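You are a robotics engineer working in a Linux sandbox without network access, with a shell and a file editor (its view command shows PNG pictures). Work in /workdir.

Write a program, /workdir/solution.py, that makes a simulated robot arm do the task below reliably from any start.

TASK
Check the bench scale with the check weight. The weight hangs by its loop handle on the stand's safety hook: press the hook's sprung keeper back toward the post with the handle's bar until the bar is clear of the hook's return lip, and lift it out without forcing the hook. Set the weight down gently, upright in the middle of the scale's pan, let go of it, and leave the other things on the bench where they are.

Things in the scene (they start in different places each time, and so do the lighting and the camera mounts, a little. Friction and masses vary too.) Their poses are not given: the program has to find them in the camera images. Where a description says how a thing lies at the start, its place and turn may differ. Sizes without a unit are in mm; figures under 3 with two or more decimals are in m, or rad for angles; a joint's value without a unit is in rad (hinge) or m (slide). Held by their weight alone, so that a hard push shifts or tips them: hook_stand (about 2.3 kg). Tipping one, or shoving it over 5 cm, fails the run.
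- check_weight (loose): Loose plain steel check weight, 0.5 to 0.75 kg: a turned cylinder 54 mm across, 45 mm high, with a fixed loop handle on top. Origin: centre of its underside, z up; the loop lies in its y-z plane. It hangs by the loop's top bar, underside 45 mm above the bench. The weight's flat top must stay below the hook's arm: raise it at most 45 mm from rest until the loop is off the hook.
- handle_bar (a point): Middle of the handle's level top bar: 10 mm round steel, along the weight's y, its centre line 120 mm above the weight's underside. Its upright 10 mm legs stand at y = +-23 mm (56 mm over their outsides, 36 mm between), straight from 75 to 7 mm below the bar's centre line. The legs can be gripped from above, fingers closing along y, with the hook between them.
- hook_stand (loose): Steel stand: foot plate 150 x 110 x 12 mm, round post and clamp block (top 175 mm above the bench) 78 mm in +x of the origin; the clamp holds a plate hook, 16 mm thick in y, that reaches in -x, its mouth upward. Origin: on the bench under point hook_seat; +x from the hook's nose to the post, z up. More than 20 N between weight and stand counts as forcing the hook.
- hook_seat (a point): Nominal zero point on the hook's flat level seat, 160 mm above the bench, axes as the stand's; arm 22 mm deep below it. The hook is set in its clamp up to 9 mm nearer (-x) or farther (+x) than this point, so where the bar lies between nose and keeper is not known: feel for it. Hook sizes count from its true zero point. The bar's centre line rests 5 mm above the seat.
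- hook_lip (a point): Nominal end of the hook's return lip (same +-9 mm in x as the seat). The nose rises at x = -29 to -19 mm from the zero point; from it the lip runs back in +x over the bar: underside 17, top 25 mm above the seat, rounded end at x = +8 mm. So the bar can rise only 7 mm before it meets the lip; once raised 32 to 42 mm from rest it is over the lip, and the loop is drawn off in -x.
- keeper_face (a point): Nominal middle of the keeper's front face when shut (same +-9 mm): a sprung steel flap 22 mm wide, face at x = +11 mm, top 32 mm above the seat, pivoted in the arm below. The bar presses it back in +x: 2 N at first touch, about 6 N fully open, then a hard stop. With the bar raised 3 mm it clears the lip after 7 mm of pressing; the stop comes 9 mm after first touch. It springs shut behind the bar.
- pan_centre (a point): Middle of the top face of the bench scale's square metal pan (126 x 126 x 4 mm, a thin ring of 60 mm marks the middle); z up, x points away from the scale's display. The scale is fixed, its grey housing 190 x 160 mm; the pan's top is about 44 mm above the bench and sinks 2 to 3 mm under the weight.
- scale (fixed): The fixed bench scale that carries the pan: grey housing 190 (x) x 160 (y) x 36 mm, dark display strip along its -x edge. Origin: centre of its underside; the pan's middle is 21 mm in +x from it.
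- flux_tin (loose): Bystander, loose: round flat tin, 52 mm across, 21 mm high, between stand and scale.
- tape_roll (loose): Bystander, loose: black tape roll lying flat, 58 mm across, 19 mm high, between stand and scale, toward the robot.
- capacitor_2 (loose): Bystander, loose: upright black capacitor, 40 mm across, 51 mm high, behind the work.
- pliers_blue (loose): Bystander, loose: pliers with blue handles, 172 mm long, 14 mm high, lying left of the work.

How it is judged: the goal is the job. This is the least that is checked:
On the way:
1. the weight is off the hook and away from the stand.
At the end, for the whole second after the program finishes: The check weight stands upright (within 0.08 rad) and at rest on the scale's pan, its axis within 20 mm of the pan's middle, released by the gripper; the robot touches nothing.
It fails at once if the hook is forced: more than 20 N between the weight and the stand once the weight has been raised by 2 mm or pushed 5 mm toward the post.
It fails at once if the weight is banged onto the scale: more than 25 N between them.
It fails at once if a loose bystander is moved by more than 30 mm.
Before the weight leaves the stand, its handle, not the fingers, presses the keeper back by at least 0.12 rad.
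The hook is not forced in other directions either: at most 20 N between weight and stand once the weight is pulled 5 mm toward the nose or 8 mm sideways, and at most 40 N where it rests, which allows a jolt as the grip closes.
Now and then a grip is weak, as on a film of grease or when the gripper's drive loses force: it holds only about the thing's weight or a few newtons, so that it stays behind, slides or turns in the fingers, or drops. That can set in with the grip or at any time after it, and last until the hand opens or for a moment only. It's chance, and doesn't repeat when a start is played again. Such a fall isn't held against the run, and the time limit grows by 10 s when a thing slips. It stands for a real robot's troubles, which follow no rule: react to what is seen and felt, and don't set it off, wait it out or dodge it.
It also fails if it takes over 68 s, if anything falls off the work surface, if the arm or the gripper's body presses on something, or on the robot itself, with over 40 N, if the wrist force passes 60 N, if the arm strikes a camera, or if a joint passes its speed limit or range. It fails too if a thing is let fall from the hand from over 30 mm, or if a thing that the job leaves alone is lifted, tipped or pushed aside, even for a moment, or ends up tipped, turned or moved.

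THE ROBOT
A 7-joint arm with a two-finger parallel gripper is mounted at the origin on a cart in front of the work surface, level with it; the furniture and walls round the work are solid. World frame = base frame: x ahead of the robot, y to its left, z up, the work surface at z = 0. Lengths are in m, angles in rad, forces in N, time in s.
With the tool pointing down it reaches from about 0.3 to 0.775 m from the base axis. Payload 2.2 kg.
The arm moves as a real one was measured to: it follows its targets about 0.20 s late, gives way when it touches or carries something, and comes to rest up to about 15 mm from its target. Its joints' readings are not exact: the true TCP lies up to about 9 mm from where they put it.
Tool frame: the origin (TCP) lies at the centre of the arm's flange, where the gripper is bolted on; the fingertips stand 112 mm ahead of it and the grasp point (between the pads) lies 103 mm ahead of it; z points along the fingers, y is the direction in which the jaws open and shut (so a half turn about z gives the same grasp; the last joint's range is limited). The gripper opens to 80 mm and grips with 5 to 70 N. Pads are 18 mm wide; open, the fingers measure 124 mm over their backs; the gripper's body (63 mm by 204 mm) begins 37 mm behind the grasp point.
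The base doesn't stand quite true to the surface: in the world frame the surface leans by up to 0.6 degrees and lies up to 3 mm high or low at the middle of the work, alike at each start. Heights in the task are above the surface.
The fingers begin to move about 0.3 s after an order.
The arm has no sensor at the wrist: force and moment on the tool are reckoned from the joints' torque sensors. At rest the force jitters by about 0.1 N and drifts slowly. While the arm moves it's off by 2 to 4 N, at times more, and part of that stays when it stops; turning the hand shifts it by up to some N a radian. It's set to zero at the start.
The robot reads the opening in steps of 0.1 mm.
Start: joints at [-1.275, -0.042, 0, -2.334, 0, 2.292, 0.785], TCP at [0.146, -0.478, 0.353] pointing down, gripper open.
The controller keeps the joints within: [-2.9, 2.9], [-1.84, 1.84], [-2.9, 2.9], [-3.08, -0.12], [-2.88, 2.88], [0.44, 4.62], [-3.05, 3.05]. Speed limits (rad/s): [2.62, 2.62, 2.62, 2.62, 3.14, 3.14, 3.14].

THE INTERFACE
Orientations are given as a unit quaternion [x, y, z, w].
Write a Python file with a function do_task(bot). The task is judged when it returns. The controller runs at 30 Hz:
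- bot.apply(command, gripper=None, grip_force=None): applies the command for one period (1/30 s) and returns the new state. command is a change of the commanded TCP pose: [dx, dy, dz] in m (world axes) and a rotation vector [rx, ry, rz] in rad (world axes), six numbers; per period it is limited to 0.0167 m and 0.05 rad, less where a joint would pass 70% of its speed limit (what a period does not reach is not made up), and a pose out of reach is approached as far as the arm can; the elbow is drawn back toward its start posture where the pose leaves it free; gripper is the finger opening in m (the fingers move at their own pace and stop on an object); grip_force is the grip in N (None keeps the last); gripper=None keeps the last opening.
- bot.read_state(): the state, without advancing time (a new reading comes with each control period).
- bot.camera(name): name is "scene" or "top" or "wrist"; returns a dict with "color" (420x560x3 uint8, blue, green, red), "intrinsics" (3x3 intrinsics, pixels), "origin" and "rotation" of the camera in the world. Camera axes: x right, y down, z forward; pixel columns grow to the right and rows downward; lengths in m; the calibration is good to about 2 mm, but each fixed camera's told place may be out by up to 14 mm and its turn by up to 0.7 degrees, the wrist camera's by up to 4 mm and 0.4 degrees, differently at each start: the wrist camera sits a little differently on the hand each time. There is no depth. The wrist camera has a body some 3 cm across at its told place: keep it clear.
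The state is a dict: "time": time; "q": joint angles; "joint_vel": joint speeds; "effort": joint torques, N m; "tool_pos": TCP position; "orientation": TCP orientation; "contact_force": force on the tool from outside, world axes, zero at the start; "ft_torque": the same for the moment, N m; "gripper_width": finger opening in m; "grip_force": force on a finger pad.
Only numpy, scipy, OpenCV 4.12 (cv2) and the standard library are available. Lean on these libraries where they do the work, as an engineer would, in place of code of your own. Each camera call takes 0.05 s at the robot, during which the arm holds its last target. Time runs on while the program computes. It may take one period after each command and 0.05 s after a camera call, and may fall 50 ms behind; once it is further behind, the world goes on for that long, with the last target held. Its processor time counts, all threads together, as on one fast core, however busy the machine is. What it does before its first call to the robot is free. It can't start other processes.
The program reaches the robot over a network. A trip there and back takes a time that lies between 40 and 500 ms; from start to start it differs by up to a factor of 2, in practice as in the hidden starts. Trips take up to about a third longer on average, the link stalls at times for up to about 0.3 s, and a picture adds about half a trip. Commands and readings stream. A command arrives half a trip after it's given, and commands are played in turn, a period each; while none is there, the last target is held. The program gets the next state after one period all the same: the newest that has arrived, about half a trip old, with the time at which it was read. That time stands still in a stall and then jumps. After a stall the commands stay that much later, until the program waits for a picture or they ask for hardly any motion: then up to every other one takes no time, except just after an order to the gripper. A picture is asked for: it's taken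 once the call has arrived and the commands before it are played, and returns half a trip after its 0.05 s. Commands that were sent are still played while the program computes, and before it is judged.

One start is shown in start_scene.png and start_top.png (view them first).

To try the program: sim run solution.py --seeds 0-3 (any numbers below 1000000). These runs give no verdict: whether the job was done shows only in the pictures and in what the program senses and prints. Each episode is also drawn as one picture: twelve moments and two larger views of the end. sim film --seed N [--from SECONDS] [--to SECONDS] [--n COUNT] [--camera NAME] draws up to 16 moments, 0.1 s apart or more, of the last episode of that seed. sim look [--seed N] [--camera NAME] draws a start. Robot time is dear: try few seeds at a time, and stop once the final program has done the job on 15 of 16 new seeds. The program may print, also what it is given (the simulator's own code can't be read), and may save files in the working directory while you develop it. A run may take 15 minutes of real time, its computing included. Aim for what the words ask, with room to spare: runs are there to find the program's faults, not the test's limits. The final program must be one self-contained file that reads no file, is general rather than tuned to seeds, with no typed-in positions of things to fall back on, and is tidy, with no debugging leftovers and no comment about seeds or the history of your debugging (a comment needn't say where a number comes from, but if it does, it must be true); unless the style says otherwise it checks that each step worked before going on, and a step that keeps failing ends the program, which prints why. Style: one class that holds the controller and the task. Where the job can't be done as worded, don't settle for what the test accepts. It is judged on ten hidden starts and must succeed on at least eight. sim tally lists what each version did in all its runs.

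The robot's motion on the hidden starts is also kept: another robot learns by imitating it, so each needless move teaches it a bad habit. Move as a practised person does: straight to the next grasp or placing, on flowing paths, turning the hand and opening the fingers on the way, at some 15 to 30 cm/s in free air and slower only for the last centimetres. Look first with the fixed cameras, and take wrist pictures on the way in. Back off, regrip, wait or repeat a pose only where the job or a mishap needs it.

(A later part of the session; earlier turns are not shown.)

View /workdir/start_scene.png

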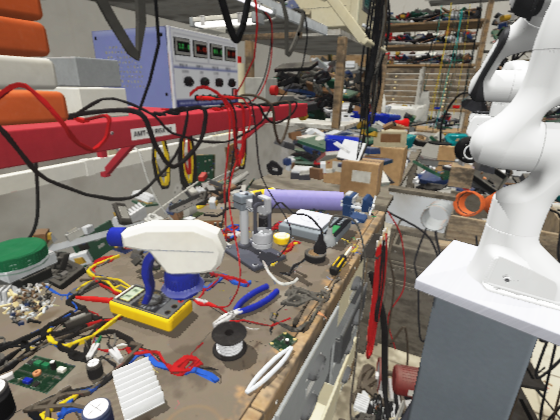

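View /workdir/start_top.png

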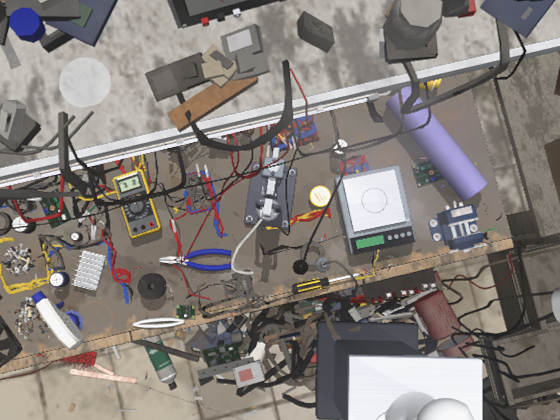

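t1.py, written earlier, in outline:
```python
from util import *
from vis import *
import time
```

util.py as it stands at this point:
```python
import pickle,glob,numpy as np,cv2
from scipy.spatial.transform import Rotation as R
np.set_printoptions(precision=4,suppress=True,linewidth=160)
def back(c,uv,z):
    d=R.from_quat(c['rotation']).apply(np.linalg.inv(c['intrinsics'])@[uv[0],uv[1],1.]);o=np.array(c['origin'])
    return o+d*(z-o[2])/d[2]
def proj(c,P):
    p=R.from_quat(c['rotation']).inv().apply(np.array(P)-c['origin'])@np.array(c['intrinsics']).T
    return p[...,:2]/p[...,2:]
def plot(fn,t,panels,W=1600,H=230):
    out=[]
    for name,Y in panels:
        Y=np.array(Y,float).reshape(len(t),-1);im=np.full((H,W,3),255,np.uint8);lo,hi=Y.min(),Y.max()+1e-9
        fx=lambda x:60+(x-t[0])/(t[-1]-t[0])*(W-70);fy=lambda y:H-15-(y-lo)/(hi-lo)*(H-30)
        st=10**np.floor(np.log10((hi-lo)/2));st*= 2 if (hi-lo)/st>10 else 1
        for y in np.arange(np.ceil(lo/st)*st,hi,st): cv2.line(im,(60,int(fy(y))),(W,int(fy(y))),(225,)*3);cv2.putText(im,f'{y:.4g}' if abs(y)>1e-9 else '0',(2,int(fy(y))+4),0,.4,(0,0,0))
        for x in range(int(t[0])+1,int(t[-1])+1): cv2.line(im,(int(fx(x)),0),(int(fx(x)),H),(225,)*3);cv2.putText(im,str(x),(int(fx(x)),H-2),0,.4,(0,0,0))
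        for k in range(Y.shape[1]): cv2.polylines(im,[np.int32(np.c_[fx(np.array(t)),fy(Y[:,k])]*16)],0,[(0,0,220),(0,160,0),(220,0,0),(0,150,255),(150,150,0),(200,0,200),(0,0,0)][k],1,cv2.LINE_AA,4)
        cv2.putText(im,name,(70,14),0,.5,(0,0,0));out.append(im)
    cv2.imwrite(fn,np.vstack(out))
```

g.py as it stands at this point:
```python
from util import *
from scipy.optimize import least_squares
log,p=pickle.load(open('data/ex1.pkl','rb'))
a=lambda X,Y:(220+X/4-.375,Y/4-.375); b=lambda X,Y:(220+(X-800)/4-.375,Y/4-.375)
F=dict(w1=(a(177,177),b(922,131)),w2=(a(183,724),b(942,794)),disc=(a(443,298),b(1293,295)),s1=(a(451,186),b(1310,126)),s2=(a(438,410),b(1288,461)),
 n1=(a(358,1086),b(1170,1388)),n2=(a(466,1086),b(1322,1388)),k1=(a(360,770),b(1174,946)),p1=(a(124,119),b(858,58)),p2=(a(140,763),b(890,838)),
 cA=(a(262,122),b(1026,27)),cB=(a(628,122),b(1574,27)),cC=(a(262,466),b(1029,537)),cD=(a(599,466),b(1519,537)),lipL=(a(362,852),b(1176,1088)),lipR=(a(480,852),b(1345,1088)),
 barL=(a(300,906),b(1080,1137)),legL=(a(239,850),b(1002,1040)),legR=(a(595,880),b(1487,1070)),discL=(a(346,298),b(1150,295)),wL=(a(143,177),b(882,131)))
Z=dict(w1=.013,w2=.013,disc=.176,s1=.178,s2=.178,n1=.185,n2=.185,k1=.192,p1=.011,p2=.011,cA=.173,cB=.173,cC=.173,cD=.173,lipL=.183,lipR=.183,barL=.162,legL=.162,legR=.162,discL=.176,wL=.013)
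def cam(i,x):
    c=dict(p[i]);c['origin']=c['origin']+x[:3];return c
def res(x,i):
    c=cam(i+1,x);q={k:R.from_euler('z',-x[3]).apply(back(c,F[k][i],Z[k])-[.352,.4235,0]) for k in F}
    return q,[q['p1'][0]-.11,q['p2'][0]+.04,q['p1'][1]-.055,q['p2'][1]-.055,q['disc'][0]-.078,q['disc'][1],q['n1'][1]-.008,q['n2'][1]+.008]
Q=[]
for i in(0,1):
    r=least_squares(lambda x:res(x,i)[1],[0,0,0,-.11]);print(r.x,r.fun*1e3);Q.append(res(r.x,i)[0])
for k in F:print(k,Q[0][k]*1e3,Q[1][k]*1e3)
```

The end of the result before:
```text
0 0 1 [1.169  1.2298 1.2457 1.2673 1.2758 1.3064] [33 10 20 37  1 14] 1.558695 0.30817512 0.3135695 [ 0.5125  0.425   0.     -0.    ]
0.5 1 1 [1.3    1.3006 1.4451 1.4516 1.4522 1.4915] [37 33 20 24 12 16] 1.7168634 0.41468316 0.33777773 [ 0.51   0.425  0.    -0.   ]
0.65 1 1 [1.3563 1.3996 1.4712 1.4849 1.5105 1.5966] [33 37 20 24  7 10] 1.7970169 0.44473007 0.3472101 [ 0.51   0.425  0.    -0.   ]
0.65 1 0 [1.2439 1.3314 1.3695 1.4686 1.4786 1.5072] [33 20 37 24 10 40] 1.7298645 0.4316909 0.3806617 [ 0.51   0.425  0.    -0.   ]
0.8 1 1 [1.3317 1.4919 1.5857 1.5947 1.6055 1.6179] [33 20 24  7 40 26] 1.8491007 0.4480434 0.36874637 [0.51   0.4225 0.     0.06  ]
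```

```bash
cd /workdir; cat > g5.py <<'E'
from t1 import *
log,p=pickle.load(open('data/ex1.pkl','rb'))
FL=R.from_euler('x',np.pi)
w=d['wrist'];s=d['s'];T=R.from_quat(s['orientation'])*FL;o=T.inv().apply(w['origin']-s['tool_pos'])+[0,0,.103];r=(T.inv()*R.from_quat(w['rotation']))
f=np.array([-3.7268,-3.6759,1.9748])*MM
def view(c):
    T=R.from_quat(c['rotation'])*r.inv()
    return make_view(c,c['origin']-T.apply(f),R.from_quat(c['rotation']))
def stand(g):
    cx,cy,rd,sx,sr,wx,wy,wr,zc,zd,zs,px=g
    W=[(px+a*wx,b*wy,13) for a in(-1,1) for b in(-1,1)]
    return np.vstack([rectangle(78-cx,78+cx,-cy,cy,zc,10,LIGHT),rectangle(px-75,px+75,-55,55,11,12),strip(24,54,8,160,6,LIGHT),circle((78,0,zd),rd,16,LIGHT)[[2,3,4,5,6,10,11,12,13,14]]]+[circle((78+k*sx,0,zs),sr,8,DARK) for k in(-1,1)]+[circle(w,wr,8,LIGHT) for w in W])
g0=np.array([21,22.5,12.4,13,4.5,64,43.5,7.7,173,176,178,35.])
def hook(kx=14): return np.vstack([line((-29,7,185),(-29,-7,185),6),strip(-27,0,8,185,5),line((7.6,-7,183),(7.6,7,183),6,LIGHT),line((kx,7,160),(kx,-7,160),6,LIGHT)])
def handle():
    E=[]
    for k in(-1,1):
        E+=[rod((0,k*8,120),(0,k*16,120),4),rod((0,k*23,60),(0,k*23,113),8)]
        a=np.linspace(0,np.pi/2,5);P=np.c_[0*a,k*(16+7*np.sin(a)),113+7*np.cos(a)]
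        E+=[rod(P[i],P[i+1],1) for i in range(4)]
    return np.vstack(E)
BOX=[[(57,-22.5,125),(99,22.5,172)],[(-29,-7.9,138),(130,7.9,159)],[(-28.9,-7.9,177),(7,7.9,184)],[(-24,-24,46),(20,24,89)],[(11,-11,150),(14,11,192)]]
out=[];V=[]
for i in range(1,7):
    v=view(p[i]);t=time.process_time();S=stand(g0);c0=np.array([.352,.4235,0,-.11])
    x0,sc=search(v,unhidden(v,S,c0,BOX),c0[:3],(.035,.035),.001,c0[3]+np.arange(-2,3)*.04,np.arange(-2,3)*.006);t1=time.process_time()
    vis=unhidden(v,np.c_[S,np.arange(len(S))],x0,BOX) if 0 else unhidden(v,S,x0,BOX)
    x,a=fit(v,lambda x:posed(vis,x),np.r_[x0,0,0],[.005,.005,.005,.04,.012,.012],(6,3,2))
    H=hook();h0,hs=search(v,H,x[:3],(.011,.002),.0005,[x[3]])
    h,ha=fit(v,lambda h:posed(placed(H,[h[0],0,0],turn(0)),x),[turn(-x[3]).apply(h0[:3]-x[:3])[0]],[.003],(4,2))
    wp=x[:3]+attitude(x).apply([-.004,0,.165])-[0,0,.12]
    Hd=unhidden(v,placed(handle(),[-.004,0,.045],turn(0)),x,BOX);Hd=placed(Hd,[.004,0,-.045],turn(0))
    w0,ws=search(v,Hd,wp,(.012,.008),.0007,x[3]+np.arange(-3,4)*.05)
    w1,wa=fit(v,lambda x:posed(Hd,x),w0,[.003,.003,.0005,.05],(4,2))
    print(i,x*1e3,'%.2f %.2f'%(sc,a),'hook',h*1e3,'%.2f %.2f'%(hs,ha),'w',attitude(x).inv().apply(w1[:3]+[0,0,.12]-x[:3])*1e3,w1[3]-x[3],'%.2f %.2f'%(ws,wa),'t %.2f %.2f'%(t1-t,time.process_time()-t1), 'seat',(x[:3]+attitude(x).apply([0,0,.16]))*1e3)
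    im=cv2.resize(p[i]['color'][:,200:440],None,fx=2.5,fy=2.5,interpolation=cv2.INTER_CUBIC)
    for E,c in((posed(vis,x),(0,0,255)),(posed(placed(H,[h[0],0,0],turn(0)),x),(0,255,0)),(posed(Hd,w1),(0,255,255))):draw(im,v,E,2.5,(200,0),c)
    out.append(im);V.append((v,x,np.array([any((e==vis).all(1)) for e in S])))
cv2.imwrite('a.png',np.vstack([np.hstack(out[:3]),np.hstack(out[3:])]))
g=g0.copy();X=np.array([x for _,x,_ in V])
for it in range(3):
    Ms=[match(v,posed(stand(g)[m],x),2) for (v,_,m),x in zip(V,X)]
    def res(z):
        S=stand(z[:12]);X=z[12:].reshape(-1,6)
        return np.concatenate([((project(v,posed(S[m],x)[:,:3])-M[0])*M[1]).sum(1)*M[2] for (v,_,m),x,M in zip(V,X,Ms)]+[(z[:12]-g0)*.3,(X[1:3,2]-X[0,2])*3e3,(X[4:,2]-X[3,2])*3e3])
    z=least_squares(res,np.r_[g,X.ravel()],loss='cauchy',f_scale=.5,x_scale='jac').x;g=z[:12];X=z[12:].reshape(-1,6)
print(g);print(X*1e3)
E
python3 g5.py
```

View /workdir/a.png

```text
1 [ 355.4035  417.6091   -5.699  -101.0869   -0.5424  -12.063 ] 0.51 0.67 hook [-4.6581] 0.49 0.64 w [ -5.7408  -0.8332 165.2569] 0.052174275241359515 0.62 0.71 t 0.06 0.03 seat [353.4734 417.6959 154.2894]
2 [354.2871 419.1411  -5.4747 -94.5287   6.4164 -12.2884] 0.52 0.59 hook [-5.9215] 0.45 0.46 w [ -8.1922  -0.5217 165.2969] -0.041022366690918674 0.68 0.65 t 0.05 0.03 seat [352.321  418.1145 154.5099]
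3 [353.4725 419.6178  -4.8941 -95.6556   5.5639 -10.7144] 0.51 0.51 hook [-8.7245] 0.51 0.14 w [ -6.774   -0.8385 165.3961] 0.079983083530233 0.75 0.69 t 0.06 0.03 seat [351.7583 418.7276 155.0943]
4 [ 355.3395  414.246    -5.278  -106.0242  -12.5928  -27.842 ] 0.40 0.74 hook [-6.0471] 0.40 0.29 w [ -3.3413  -1.2596 165.2504] -0.030213688934321623 0.50 0.53 t 0.06 0.03 seat [350.8857 416.2608 154.6473]
5 [ 351.0754  414.8476   -4.6321 -104.8352  -17.5693    1.3084] 0.33 0.47 hook [-1.4458] 0.24 0.54 w [ -4.6877  -1.0273 165.0476] -0.02969419162380227 0.44 0.46 t 0.06 0.03 seat [351.2847 417.6585 155.343 ]
6 [317.9263 431.4685   6.557  -51.0762  -6.8104   7.3284] 0.18 0.16 hook [-5.7773] 0.20 0.21 w [ -3.1206   7.451  165.0598] 0.00023830661872829145 0.18 0.13 t 0.06 0.04 seat [319.0988 432.5582 166.549 ]
[ 20.2007  22.2383  11.685   12.8706   4.5458  63.2255  43.0713   7.4712 169.3661 173.3249 175.556   36.7325]
[[ 354.7593  418.1312    0.1068 -105.6393   -1.2987   -9.1385]
 [ 353.4571  418.928     0.0915 -103.1389   -0.6827   -8.3382]
 [ 352.7222  419.3604    0.1123 -102.1274   -0.5649   -7.6052]
 [ 351.9757  414.3243    0.194  -104.6486  -12.2017  -19.5784]
 [ 350.0249  415.8781    0.1547 -103.9567  -12.485   -20.6282]
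 [ 315.9514  430.8977    8.6391  -50.7359   -7.6124   28.9176]]
```

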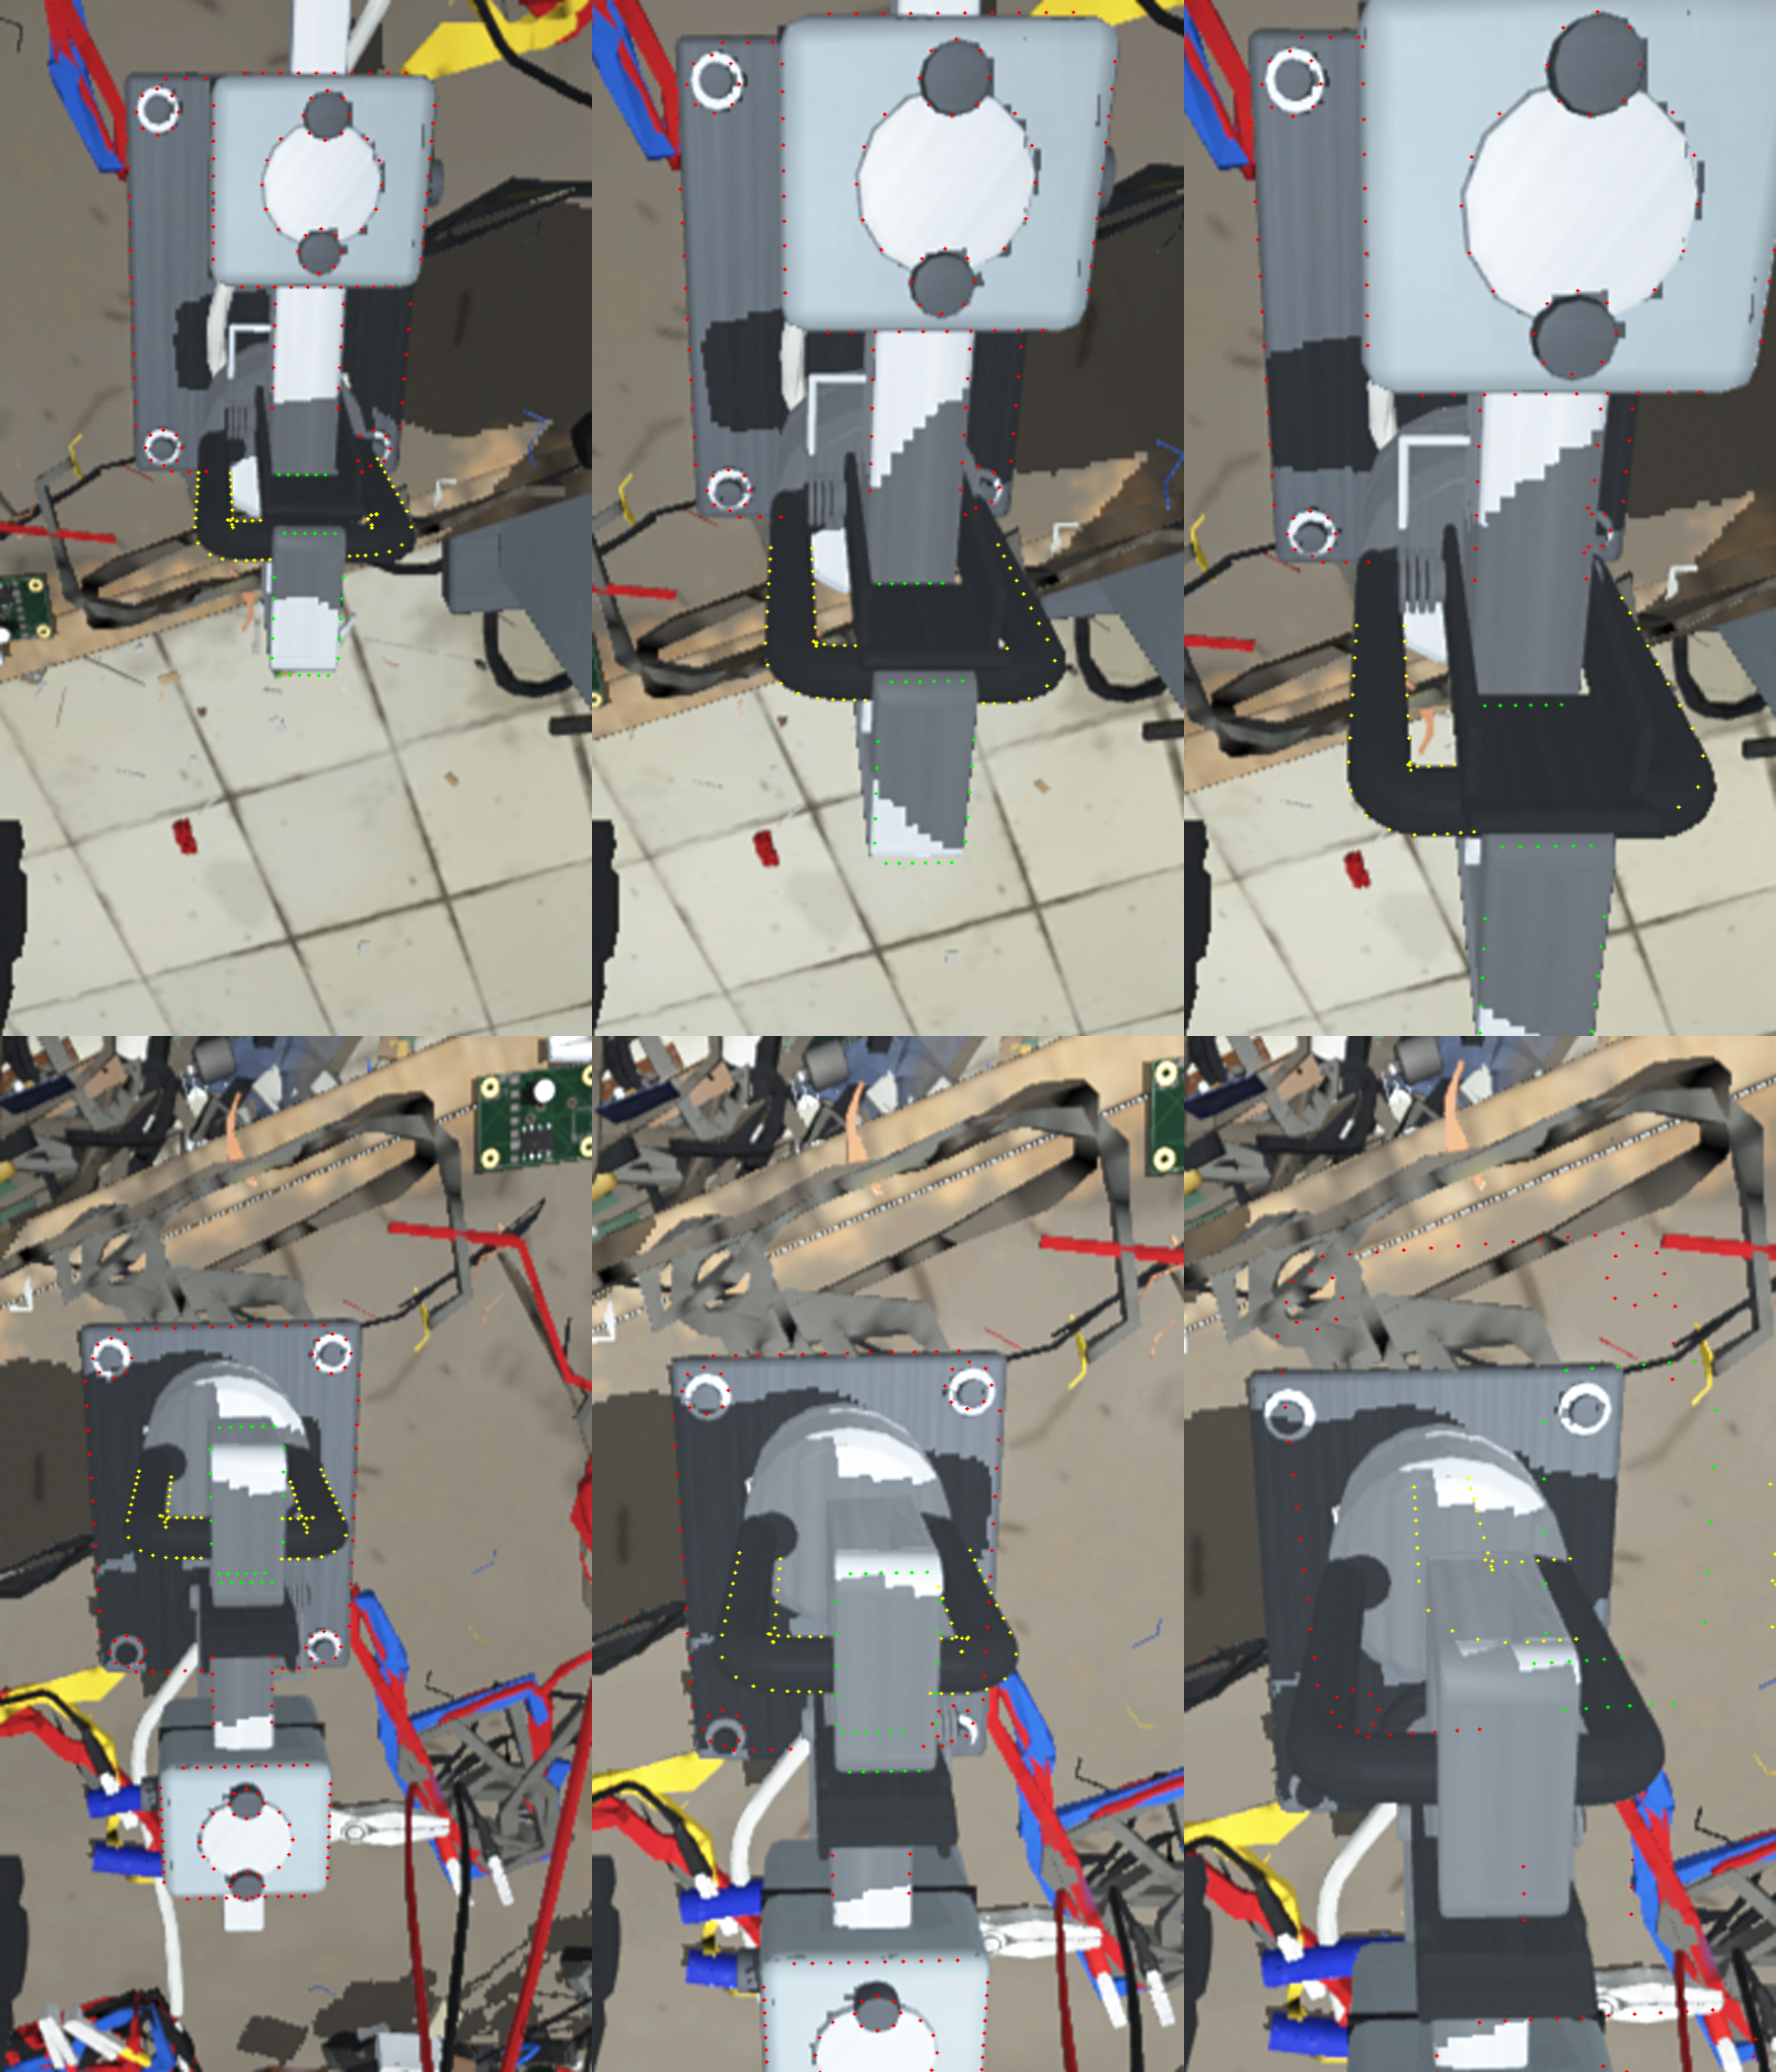

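```bash
cd /workdir; cat > g6.py <<'E'
exec(open('g5.py').read().split('out=[];V=[]')[0])
names='cx cy rd sx sr wx wy wr zc zd zs px h nose ktop kback hx hy hyaw rc'.split()
g0=np.array([20.2,22.2,11.8,13,4.5,63,43,7.5,170,173.3,175.5,36,-3.5,-28.5,11,14,-5,-1,0,7])
def handle(rc):
    E=[]
    for k in(-1,1):
        E+=[rod((0,k*9,120),(0,k*15,120),4),rod((0,k*23,60),(0,k*23,110),10)]
        a=np.linspace(0,np.pi/2,5);P=np.c_[0*a,k*(23-rc+rc*np.sin(a)),120-rc+rc*np.cos(a)]
        E+=[rod(P[i],P[i+1],1)[[k<0]*1+[k>0]] for i in range(4)]
    return np.vstack(E)
def full(g):
    h,nose,kt,kb,hx,hy,hw,rc=g[12:]
    H=np.vstack([line((nose,7,184),(nose,-7,184),6),strip(-25,-2,8,184.5,8),line((kt,-7,192),(kt,7,192),6,LIGHT),line((kb,7,160),(kb,-7,160),6,LIGHT)])
    return np.vstack([stand(g[:12]),placed(H,[h*MM,0,0],turn(0)),placed(handle(rc),[hx*MM,hy*MM,.045],turn(hw*.01))])
BOX[0]=[(58,-22,125),(98,22,169)]
X=np.array([[354.7593,418.1312,0.1068,-105.6393,-1.2987,-9.1385],[353.4571,418.928,0.0915,-103.1389,-0.6827,-8.3382],[352.7222,419.3604,0.1123,-102.1274,-0.5649,-7.6052],[351.9757,414.3243,0.194,-104.6486,-12.2017,-19.5784],[350.0249,415.8781,0.1547,-103.9567,-12.485,-20.6282]])*MM
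V=[]
for i in range(5):
    v=view(p[i+1]);S=full(g0);vis=unhidden(v,S,X[i],BOX);m=np.array([any((e==vis).all(1)) for e in S])
    if i>2: n=len(stand(g0[:12]));m[n:n+6]=0;m[n+22:n+34]=0
    V.append((v,m))
g=g0.copy();N=len(g)
for reach in(5,4,3,2,2):
    Ms=[match(v,posed(full(g)[m],x),reach) for (v,m),x in zip(V,X)]
    def res(z):
        S=full(z[:N]);X=z[N:].reshape(-1,6)
        return np.concatenate([((project(v,outline(v,posed(S[m],x)))-M[0])*M[1]).sum(1)*M[2] for (v,m),x,M in zip(V,X,Ms)]+[(z[:N]-g0)*.2,(X[1:3,2]-X[0,2])*1e3,(X[4:,2]-X[3,2])*1e3])
    r_=least_squares(res,np.r_[g,X.ravel()],loss='cauchy',f_scale=reach/4,x_scale='jac');z=r_.x;g=z[:N];X=z[N:].reshape(-1,6)
print(dict(zip(names,g.round(2).tolist())),np.median(abs(r_.fun)));print(X*1e3)
out=[]
for i in range(5):
    im=cv2.resize(p[i+1]['color'][:,200:440],None,fx=2.5,fy=2.5,interpolation=cv2.INTER_CUBIC);draw(im,V[i][0],posed(full(g)[V[i][1]],X[i]),2.5,(200,0));out.append(im)
cv2.imwrite('a.png',np.hstack(out[:3]))
E
python3 g6.py
```

View /workdir/a.png

```text
{'cx': 20.35, 'cy': 22.4, 'rd': 11.78, 'sx': 12.99, 'sr': 4.61, 'wx': 63.18, 'wy': 43.06, 'wr': 7.47, 'zc': 167.87, 'zd': 171.74, 'zs': 173.91, 'px': 35.63, 'h': -2.71, 'nose': -25.89, 'ktop': 10.44, 'kback': 14.0, 'hx': -4.34, 'hy': -1.49, 'hyaw': -2.48, 'rc': 7.12} 0.17367798720489797
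[[ 355.7126  418.0738   -0.0508 -106.8205   -1.4032  -14.9255]
 [ 354.5459  418.8704    0.1854 -103.9815   -0.6331  -15.1696]
 [ 353.8529  419.2714    0.2919 -103.1743   -0.6658  -14.6032]
 [ 352.5936  414.291     0.7187 -106.8372  -13.2332  -18.1054]
 [ 351.131   415.7633    0.398  -103.3405  -12.6     -16.3875]]
```

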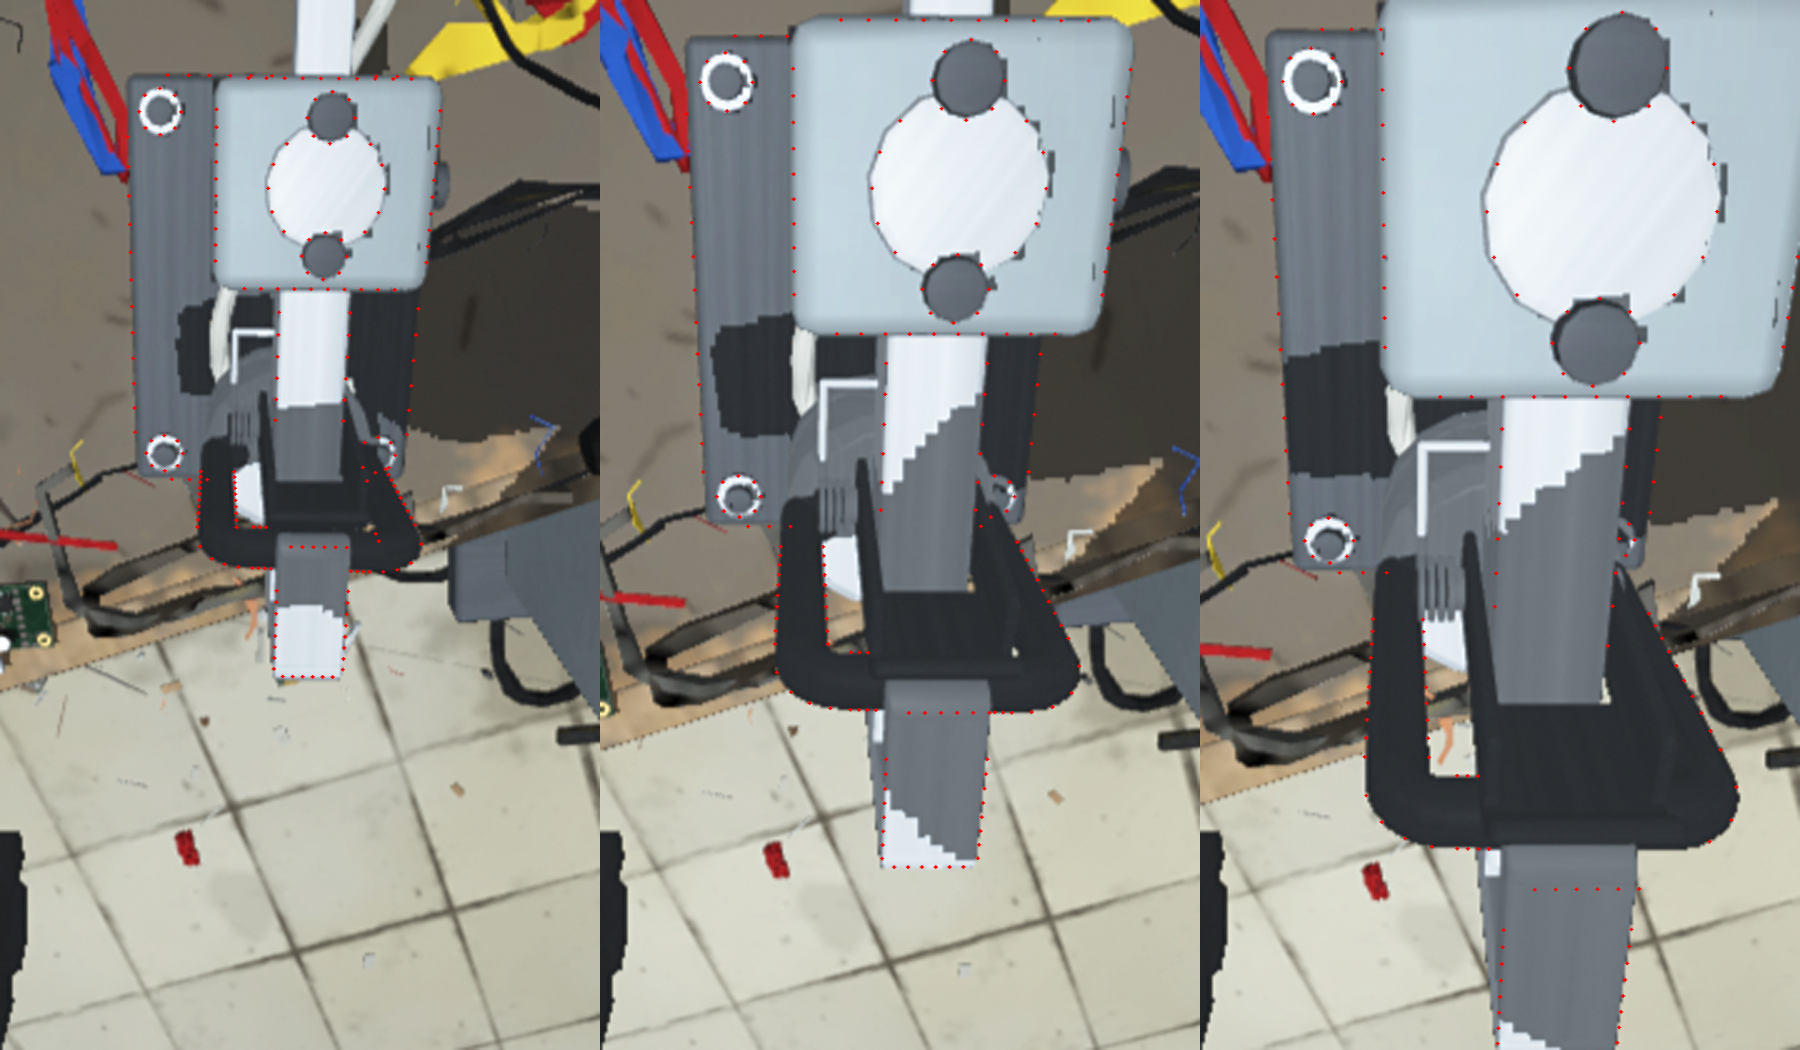

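```bash
cd /workdir; cat >> g6.py <<'E'
for name,vs in(('kback',(192.1,236.1,280.9)),('kfront',(212.6,271.6,337.7)),('nose',(271.1,346.6))):
    f_=lambda q:[project(V[i][0],X[i][None,:3]+attitude(X[i]).apply([q[0]*MM,0,q[1]*MM]))[0,1]-vs[i] for i in range(len(vs))]
    q=least_squares(f_,[10,180.]);print(name,q.x,q.fun)
    for z in (160,184,185,192):
      q=least_squares(lambda x:f_([x[0],z]),[10.]);print('   ',z,q.x,q.fun)
E
python3 g6.py | tail -15;python3 -c "
from util import *
log,p=pickle.load(open('data/ex1.pkl','rb'))
cv2.imwrite('a.png',np.hstack([cv2.resize((255*(p[i]['color'][180:420,250:420]/255)**.5).astype(np.uint8),None,fx=4,fy=4,interpolation=cv2.INTER_CUBIC) for i in(2,3,5)]))"
```

View /workdir/a.png

```text
kback [ 11.7548 161.1907] [ 0.0107 -0.0169  0.0074]
    160 [11.1036] [ 0.389   0.0773 -0.3215]
    184 [24.4249] [-8.5976 -2.667   7.3892]
    185 [24.9904] [-9.0461 -2.832   7.7683]
    192 [28.979] [-12.3958  -4.1498  10.5819]
kfront [  9.3347 186.656 ] [-0.8332  1.207  -0.4888]
    160 [-9.3366] [ 10.8312   4.2335 -11.1696]
    184 [7.4413] [ 0.5499  1.6438 -1.7435]
    185 [8.1532] [ 0.0361  1.484  -1.2769]
    192 [13.1724] [-3.8054  0.1961  2.1964]
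nose [-29.9957 182.6766] [0. 0.]
    160 [-48.2333] [ 5.8346 -4.8556]
    184 [-28.9229] [-0.3998  0.3222]
    185 [-28.1116] [-0.707   0.5689]
    192 [-22.4136] [-2.99    2.3777]
```

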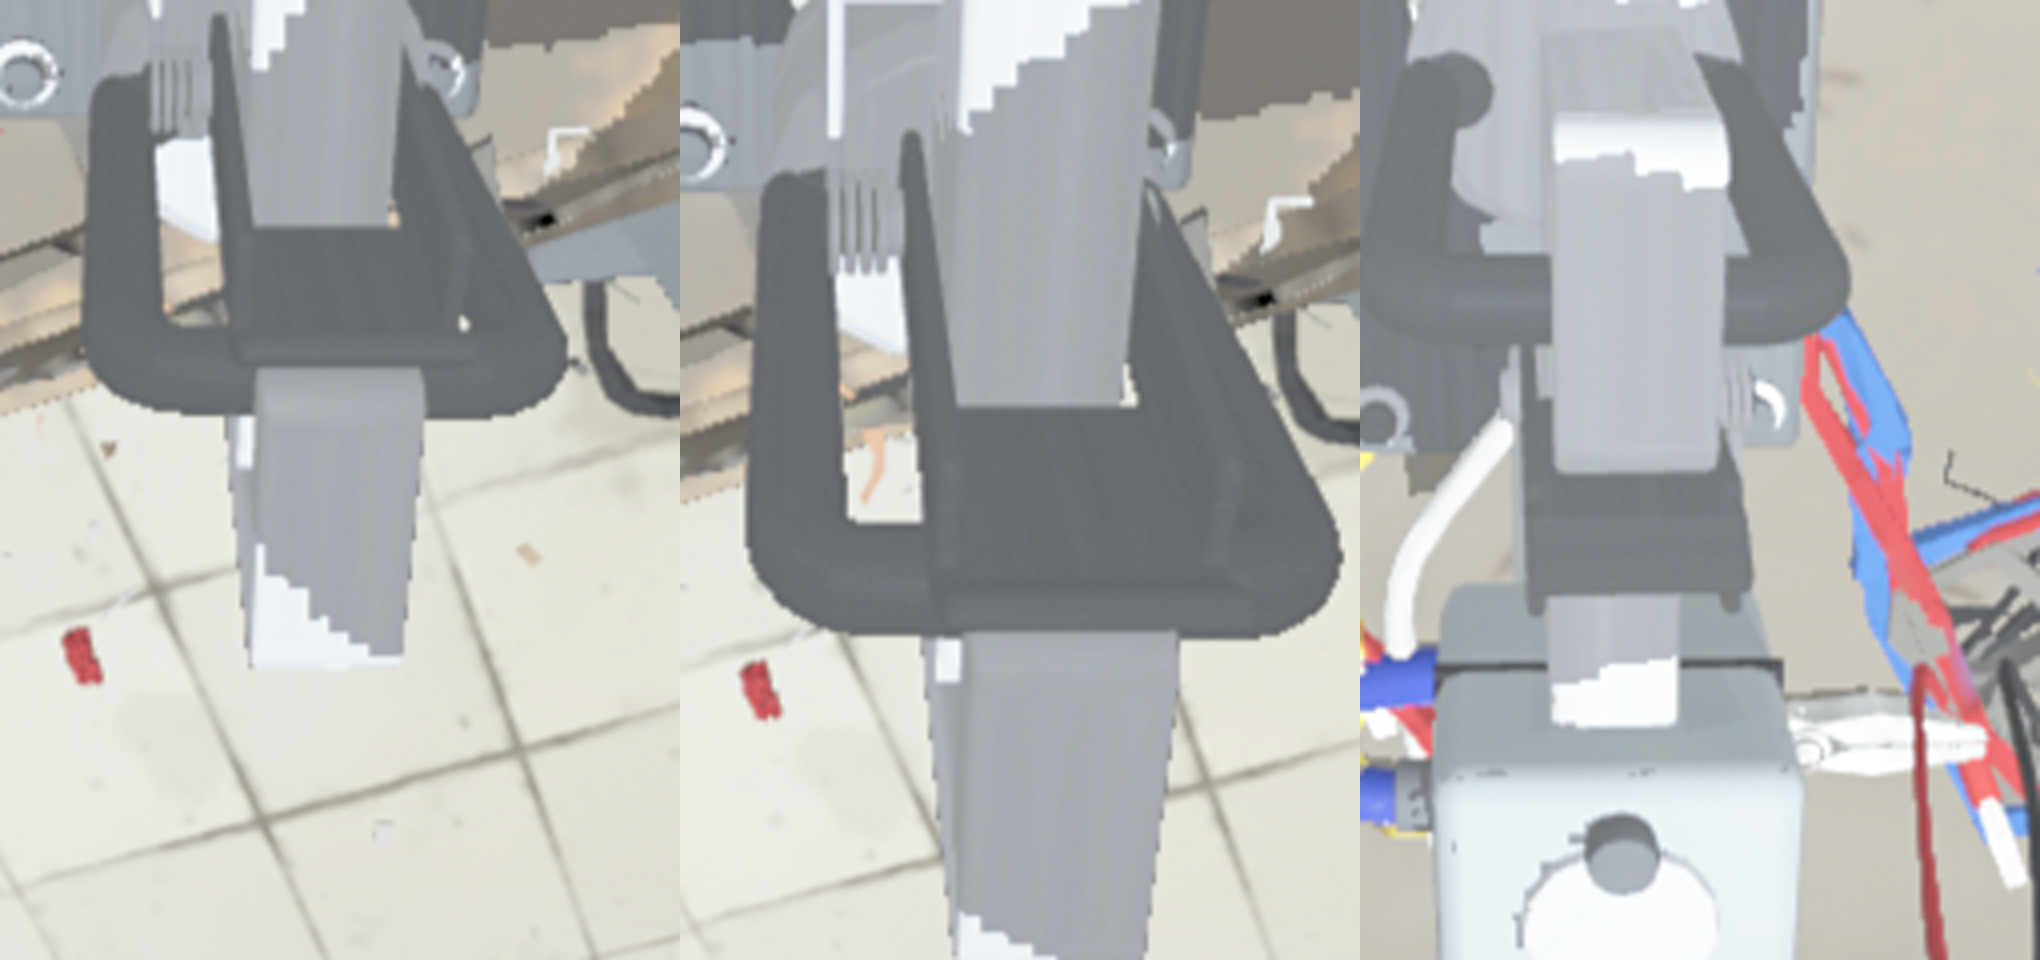

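```bash
cd /workdir; cat > lag.py <<'E'
from util import *
from scipy.optimize import least_squares
log,p=pickle.load(open('data/ex1.pkl','rb'))
c=np.array([l[0] for l in log])[:128];m=np.array([l[2]['tool_pos'] for l in log])[:128]
for d in range(2,10):
  def r(x):
    y=c[0].copy();o=[]
    for i in range(len(c)): y=y+x[0]*(c[max(i-d,0)]-y);o.append(y)
    return (np.array(o)-m)[20:,1]-x[1]
  q=least_squares(r,[.3,0]);print(d,q.x,np.std(q.fun))
E
python3 lag.py
cat > models.py <<'E'


def handle():
    """Top bar, bends and legs of the weight's loop, without the middle that a hook may cover."""
    bend = np.linspace(0, np.pi / 2, 5)
    parts = []
    for side in (-1, 1):
        arc = np.c_[0 * bend, side * (16 + 7 * np.sin(bend)), 113 + 7 * np.cos(bend)][::-side]
        parts += [line(a, b, 1, DARK, 5) for a, b in zip(arc, arc[1:])]
        parts += [rod((0, side * 9, 120), (0, side * 16, 120), 4),
                  rod((0, side * 23, 60), (0, side * 23, 112), 8)]
    return np.vstack(parts)


def fingers(opening):
    """Borders of the black pads, about the grasp point."""
    parts = []
    for side in (-1, 1):
        y = side * (opening / MM / 2 + np.array([1.0, 9.45, 10.5]))
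        parts += [line((8.8, y[2], -8), (8.8, y[2], 5), 10, -side * LIGHT),
                  line((8, y[1], 5.9), (-3, y[1], 5.9), 10, -side * LIGHT),
                  line((8.8, y[0], -9), (8.8, y[1], -9), 4, side * DARK)]
    return np.vstack(parts)


WASHERS = [(35.6 + x, y, 13) for x in (-63.2, 63.2) for y in (-43, 43)]
STAND_FAR = np.vstack(
    [rectangle(57.5, 98.5, -22.5, 22.5, 168, 4, LIGHT), rectangle(-39.4, 110.6, -55, 55, 11, 8, LIGHT),
     strip(20, 54, 8, 160, 5, LIGHT), strip(-22, -4, 8, 185, 4, LIGHT), strip(102, 116, 8, 160, 2, LIGHT),
     circle((-4, 0, 90), 27, 12, LIGHT)[[2, 4, 5, 7, 8, 10]],
     rod((-4, 10, 165), (-4, 22, 165), 2), rod((-4, -10, 165), (-4, -22, 165), 2)]
    + [circle(centre, 7.5, 6, LIGHT) for centre in WASHERS])
STAND_NEAR = np.vstack(
    [rectangle(57.65, 98.35, -22.4, 22.4, 168, 10, LIGHT), rectangle(-39.4, 110.6, -55, 55, 11, 12),
     strip(26, 54, 8, 160, 6, LIGHT), strip(-16, -8, 8, 184.5, 4),
     circle((78, 0, 171.7), 11.8, 16, LIGHT)[np.r_[2:7, 10:15]]]
    + [circle((x, 0, 174), 4.6, 8, DARK) for x in (65, 91)]
    + [circle(centre, 7.5, 8, LIGHT) for centre in WASHERS])
HOOK = np.vstack([line((-24, 7, 180), (-24, -7, 180), 6, ANY, 5),
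                  line((4, -7, 181), (4, 7, 181), 6, LIGHT, 4),
                  line((13.3, 7, 161.2), (13.3, -7, 161.2), 8, LIGHT)])
STAND_BOXES = [[(58, -22, 125), (98, 22, 167)], [(-29, -7.9, 138), (130, 7.9, 159)],
               [(-28, -7.9, 177), (7, 7.9, 184)], [(11, -11, 150), (14, 11, 192)]]
HANGING_BODY = [(-28, -24, 46), (20, 24, 89)]
SCALE = np.vstack([rectangle(-63, 63, -63, 63, 44, 10, LIGHT), rectangle(-104, -84, -3, 63, 36, 4, LIGHT),
                   rectangle(-116, 74, -80, 80, 34, 4), line((-76, 70, 36), (-76, -70, 36), 6, LIGHT)])
HANDLE = handle()
E
cat > task.py <<'E'


PERIOD = 1 / 30
FLIP = Rotation.from_rotvec([np.pi, 0, 0])
GRASP_REACH = 0.103
OPEN = 0.080
GRIP_FORCE = 60.0
BAR_HEIGHT = 0.120
GRIP_HEIGHT = 0.1145
PAN_HEIGHT = 0.044
VIEW_HEIGHT = 0.250


class Mishap(Exception):
    pass


class WeightCheck:
    def __init__(self, bot):
        self.bot = bot
        self.sense(bot.read_state())
        self.goal = np.r_[self.point, self.hand.as_euler("zxy")[0]]
        self.sent = self.state["tool_pos"], self.hand
        self.recent = collections.deque([self.goal] * 6, maxlen=6)
        self.expected = self.goal
        self.trim = np.zeros(6)
        self.zero = np.zeros(3)
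        self.held_width = None

    def sense(self, state):
        self.state = state
        self.hand = Rotation.from_quat(state["orientation"]) * FLIP
        self.point = state["tool_pos"] - self.hand.apply(GRASP_REACH * UP)

    def step(self, goal, gain=2.0, **grip):
        self.goal = np.array(goal)
        hand = Rotation.from_rotvec(self.trim[3:]) * turn(goal[3])
        flange = goal[:3] + self.trim[:3] + turn(goal[3]).apply(GRASP_REACH * UP)
        command = np.r_[flange - self.sent[0], (hand * self.sent[1].inv()).as_rotvec()]
        self.sent = flange, hand
        before = self.state["time"]
        self.sense(self.bot.apply(command, **grip))
        self.recent.append(self.goal)
        advance = 0.22 * (self.recent[0] - self.expected)
        self.expected = self.expected + advance
        if self.state["time"] > before:
            tilt = (turn(self.expected[3]) * self.hand.inv()).as_rotvec()
            miss = self.expected[:3] - self.point
            slack = 0.05 * advance / PERIOD
            miss -= slack[:3] * np.clip(miss @ slack[:3] / (slack[:3] @ slack[:3] + 1e-12), -1, 1)
            tilt[2] -= np.clip(tilt[2], -abs(slack[3]), abs(slack[3]))
            miss = np.r_[np.clip(miss, -0.008, 0.008), np.clip(tilt, -0.02, 0.02)]
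            self.trim += gain * PERIOD * miss

    def travel(self, points, yaw=None, speed=0.28, last=0.01, accel=0.6, until=None, **kw):
        points = np.vstack([self.goal[:3], points])
        degree = min(2, len(points) - 1)
        knots = np.r_[[0] * degree, np.linspace(0, 1, len(points) - degree + 1), [1] * degree]
        curve = BSpline(knots, points, degree)(np.linspace(0, 1, 200))
        lengths = np.r_[0, np.cumsum(np.linalg.norm(np.diff(curve, axis=0), axis=1))]
        total, done, pace = lengths[-1], 0.0, 0.0
        first = self.goal[3]
        swing = 0.0 if yaw is None else yaw - first
        while done < total:
            pace = min(speed, pace + accel * PERIOD, np.sqrt(last ** 2 + 1.5 * accel * (total - done)))
            done = min(total, done + pace * PERIOD)
            point = [np.interp(done, lengths, axis) for axis in curve.T]
            self.step(np.r_[point, first + swing * done / total], **kw)
            if until and until():
                return True
        return False

    def hold(self, seconds, until=None, **kw):
        for _ in range(round(seconds / PERIOD)):
            self.step(self.goal, **kw)
            if until and until():
                return True
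        return False

    def force(self):
        return self.state["contact_force"] - self.zero

    def wrist_view(self):
        picture = self.bot.camera("wrist")
        rotation = Rotation.from_quat(picture["rotation"])
        hand = rotation * self.mount.inv()
        return make_view(picture, picture["origin"] - hand.apply(self.mount_error), rotation)

    def survey(self):
        top, wrist = self.bot.camera("top"), self.bot.camera("wrist")
        view = make_view(top, top["origin"], Rotation.from_quat(top["rotation"]))
        middle, span, yaws = np.array([0.5, 0.25, 0]), (0.28, 0.5), np.arange(-0.6, 0.61, 0.06)
        spread = [0.005, 0.005, 0.001, 0.05]
        pose, score = search(view, SCALE, middle, span, 0.004, yaws)
        self.scale, _ = fit(view, lambda p: posed(SCALE, p), pose, spread, (2, 1.5))
        blue, _, red = np.float32(cv2.split(top["color"]))
        view["grey"] = np.clip((blue - 0.7 * red) / 0.3, 0, 255)
        pose, score2 = search(view, STAND_FAR, middle, span, 0.0025, yaws)
        self.stand, _ = fit(view, lambda p: posed(STAND_FAR, p), pose, spread, (2, 1.5))
        self.mount = self.hand.inv() * Rotation.from_quat(wrist["rotation"])
        view = make_view(wrist, self.hand.inv().apply(wrist["origin"] - self.point), self.mount)
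        pads = fingers(self.state["gripper_width"])
        pose, _ = search(view, pads, np.zeros(3), (0.009, 0.009), 0.0007, rises=np.arange(-6, 7, 2) * MM)
        pose, share = fit(view, lambda p: posed(pads, p), pose, [0.003, 0.003, 0.003, 0.007], (4, 2))
        self.mount_error = pose[:3]
        print('survey', self.stand, self.scale, score, score2, pose, share)

    def look_at_stand(self):
        view = self.wrist_view()
        rough = self.stand
        boxes = STAND_BOXES + [HANGING_BODY]
        pose, score = search(view, unhidden(view, STAND_NEAR, rough, boxes), rough[:3], (0.04, 0.04), MM,
                         rough[3] + np.arange(-2, 3) * 0.04, np.arange(-2, 3) * 0.006)
        edges = unhidden(view, STAND_NEAR, pose, boxes)
        self.stand, share = fit(view, lambda p: posed(edges, p), np.r_[pose, 0, 0],
                                [0.005, 0.005, 0.005, 0.04, 0.012, 0.012], (5, 3, 2))
        self.scale[:3] += self.stand[:3] - rough[:3]
        frame = attitude(self.stand)
        seat = self.stand[:3] + frame.apply(0.160 * UP)
        level = np.r_[seat - 0.160 * UP, self.stand[3]]
        pose, hs = search(view, HOOK, level[:3], (0.011, 0.002), 0.0005, level[3:])
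        pose, hshare = fit(view, lambda p: posed(HOOK, p), pose, [0.003, 0.0003, 0.0002, 0.003], (3, 2))
        self.seat = pose[:3] + 0.160 * UP
        rest = np.array([-0.004, 0, 0.045])
        edges = placed(unhidden(view, placed(HANDLE, rest, turn(0)), level, STAND_BOXES), -rest, turn(0))
        pose, ws = search(view, edges, level[:3] + frame.apply(rest), (0.012, 0.008), 0.0007, level[3] + np.arange(-3, 4) * 0.05)
        pose, wshare = fit(view, lambda p: posed(edges, p), pose, [0.003, 0.003, 0.001, 0.05], (3, 2))
        print('stand', self.stand, score, share, 'hook', turn(-level[3]).apply(self.seat - seat) / MM, hs, hshare,
              'weight', turn(-level[3]).apply(pose[:3] - level[:3]) / MM, pose[3] - level[3], ws, wshare)
        return pose

    def on_hook(self, point):
        return turn(-self.stand[3]).apply(point - self.seat)

    def from_hook(self, x, y, z):
        return self.seat + turn(self.stand[3]).apply([x, y, z])

    def run(self):
        self.survey()
        above = self.stand[:3] + VIEW_HEIGHT * UP
        middle = (above + self.goal[:3]) / 2
        middle[:2] = unit(middle[:2]) * max(np.linalg.norm(middle[:2]), 0.5)
        self.travel([middle, above], self.stand[3], speed=0.3)
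        self.hold(0.1)
        weight = self.look_at_stand()
        grasp = weight[:3] + GRIP_HEIGHT * UP
        self.travel([grasp + 0.07 * UP, grasp + 0.03 * UP, grasp], self.stand[3], speed=0.15, accel=0.3)
        self.hold(1.0)
        print('miss', self.point - grasp)
        self.bot.camera("wrist")
        self.hold(1.0, gain=0, gripper=0.0, grip_force=GRIP_FORCE)
        self.zero = self.state["contact_force"]
        print('grip', self.state["gripper_width"], self.on_hook(self.point))
        self.bot.camera("wrist")
        x, y, z = self.on_hook(grasp)
        self.travel([self.from_hook(x, y, z + 0.003)], speed=0.02)
        self.hold(2.0)
        print('raised', self.on_hook(self.point), self.force())
        self.travel([self.from_hook(0.020, y, z + 0.003)], speed=0.006, until=lambda: self.force() @ turn(self.stand[3]).apply([1, 0, 0]) < -9)
        self.hold(0.5, gain=0)
        print('pressed', self.on_hook(self.point), self.force())
        self.bot.camera("wrist")
        x = self.on_hook(self.point)[0]
        self.trim[:2] += self.goal[:2] - self.point[:2]
        self.goal[:2] = self.expected[:2] = self.point[:2]
        if self.travel([self.from_hook(x, y, z + 0.037)], speed=0.02, until=lambda: self.force()[2] < -15):
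            return
        self.hold(1.0)
        print('lifted', self.on_hook(self.point), self.force())
        self.bot.camera("wrist")
        side = np.sign(self.on_hook(self.scale[:3])[1])
        over = np.r_[self.scale[:2], self.goal[2]]
        z += 0.037
        self.travel([self.from_hook(-0.03, y, z), self.from_hook(-0.075, y, z), self.from_hook(-0.075, side * 0.07, z), over], speed=0.2, accel=0.4)
        self.hold(0.1)
        view = self.wrist_view()
        pose, score = search(view, SCALE, self.scale[:3], (0.025, 0.025), 0.0015, self.scale[3] + np.arange(-2, 3) * 0.03, np.arange(-2, 3) * 0.005)
        pose, share = fit(view, lambda p: posed(SCALE, p), pose, [0.005, 0.005, 0.005, 0.04])
        print('pan', self.scale, pose, score, share, self.force())
        down = pose[:3] + (PAN_HEIGHT + GRIP_HEIGHT) * UP
        self.travel([down + 0.025 * UP, down + 0.012 * UP], speed=0.08, last=0.02, accel=0.3)
        self.travel([down - 0.012 * UP], speed=0.015, until=lambda: self.force()[2] > -1)
        self.hold(0.5, gain=0)
        print('down', self.point - down, self.force())
        self.hold(1.0, gain=0, gripper=OPEN)
        print('open', self.point - down, self.force())
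        self.travel([self.goal[:3] + 0.07 * UP], gain=0)
        self.hold(0.3)
        self.bot.camera("wrist")


def do_task(bot):
    WeightCheck(bot).run()
E
cat > wrap.py <<'E'

import pickle,time
np.set_printoptions(precision=4,suppress=True,linewidth=200)
class Rec:
    def __init__(s,b): s.b=b;s.log=[];s.pics=[];s.task=None
    def read_state(s): return s.b.read_state()
    def apply(s,c,**k):
        k=INJECT(s,k)
        st=s.b.apply(c,**k);t=s.task;s.log.append(dict(st,cmd=c,goal=t.goal.copy(),trim=t.trim.copy(),exp=t.expected.copy(),zero=t.zero.copy()));return st
    def camera(s,n):
        p=s.b.camera(n);s.pics.append(dict(p,name=n,n=len(s.log)));return p
def INJECT(s,k): return k
def do_task(bot):
    r=Rec(bot);r.task=t=WeightCheck(r)
    try: t.run()
    finally:
        f='/workdir/data/run_%.3f.pkl'%time.time();print(f)
        pickle.dump((r.log,r.pics,{k:v for k,v in vars(t).items() if isinstance(v,(np.ndarray,Rotation))}),open(f,'wb'))
E
cat > build.sh <<'E'
(echo "import collections"; sed 's/^from scipy.optimize/from scipy.interpolate import BSpline\n&/' vis.py; cat models.py task.py) > sol0.py; cat sol0.py wrap.py > dev.py
E
sh build.sh; sim run dev.py --seeds 1
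```

```text
2 [ 0.144  -0.0006] 0.0027421754394308757
3 [ 0.1679 -0.0006] 0.0019207685255019876
4 [ 0.2019 -0.0005] 0.0014836565379734727
5 [ 0.2539 -0.0004] 0.0014843003829654454
6 [ 0.343  -0.0003] 0.0017114060455555103
7 [ 0.5296 -0.0001] 0.0019372393112480966
8 [1.1624 0.    ] 0.0020575859992166016
9 [ 2.0149 -0.0033] 0.0030141678940089913
seed 1: ran (25.79 s, 0.22 s of it while the program computed)
  peaks (forces smoothed over 0.04 s; joint_speed as a share of its limit): {'wrist_N': 7.03, 'joint_speed': 0.3}
  printed:
    survey [ 0.461   0.4829 -0.0002  0.2664] [ 0.5318  0.1265 -0.0003  0.0493] 0.714427 0.5106738 [-0.0032  0.0005  0.0015  0.0017] 1.0
    stand [ 0.4826  0.4594  0.0003  0.264  -0.0102 -0.0159] 0.38247508 0.7786259541984732 hook [-8.6721  0.2724  0.0463] 0.62383014 0.7 weight [-3.813  -0.2052 45.592 ] 0.028889613516766943 0.5320182 0.7674418604651163
    miss [ 0.0022  0.0026 -0.0037]
    grip 0.054627 [ 0.0072  0.0005 -0.0009]
    raised [ 0.0037 -0.0008  0.0004] [ 0.8869 -0.274  -6.0314]
    pressed [0.0201 0.0002 0.004 ] [-4.55   -2.1181 -4.0603]
    lifted [0.0216 0.0009 0.0373] [-0.152  -1.0905 -6.7312]
    pan [0.5534 0.1029 0.0003 0.0493] [0.5458 0.1006 0.0011 0.0499] 0.49749383 0.5769230769230769 [-0.8763 -0.4232 -6.7318]
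    down [ 0.0013  0.0001 -0.0028] [-0.5103 -0.8749  1.3638]
    open [ 0.0016  0.001  -0.0029] [ 0.088  -0.455   1.0886]
    /workdir/data/run_1799222435.388.pkl
seed 1 drawn, picture: /workdir/pics/film_6_1.png
1 run
```

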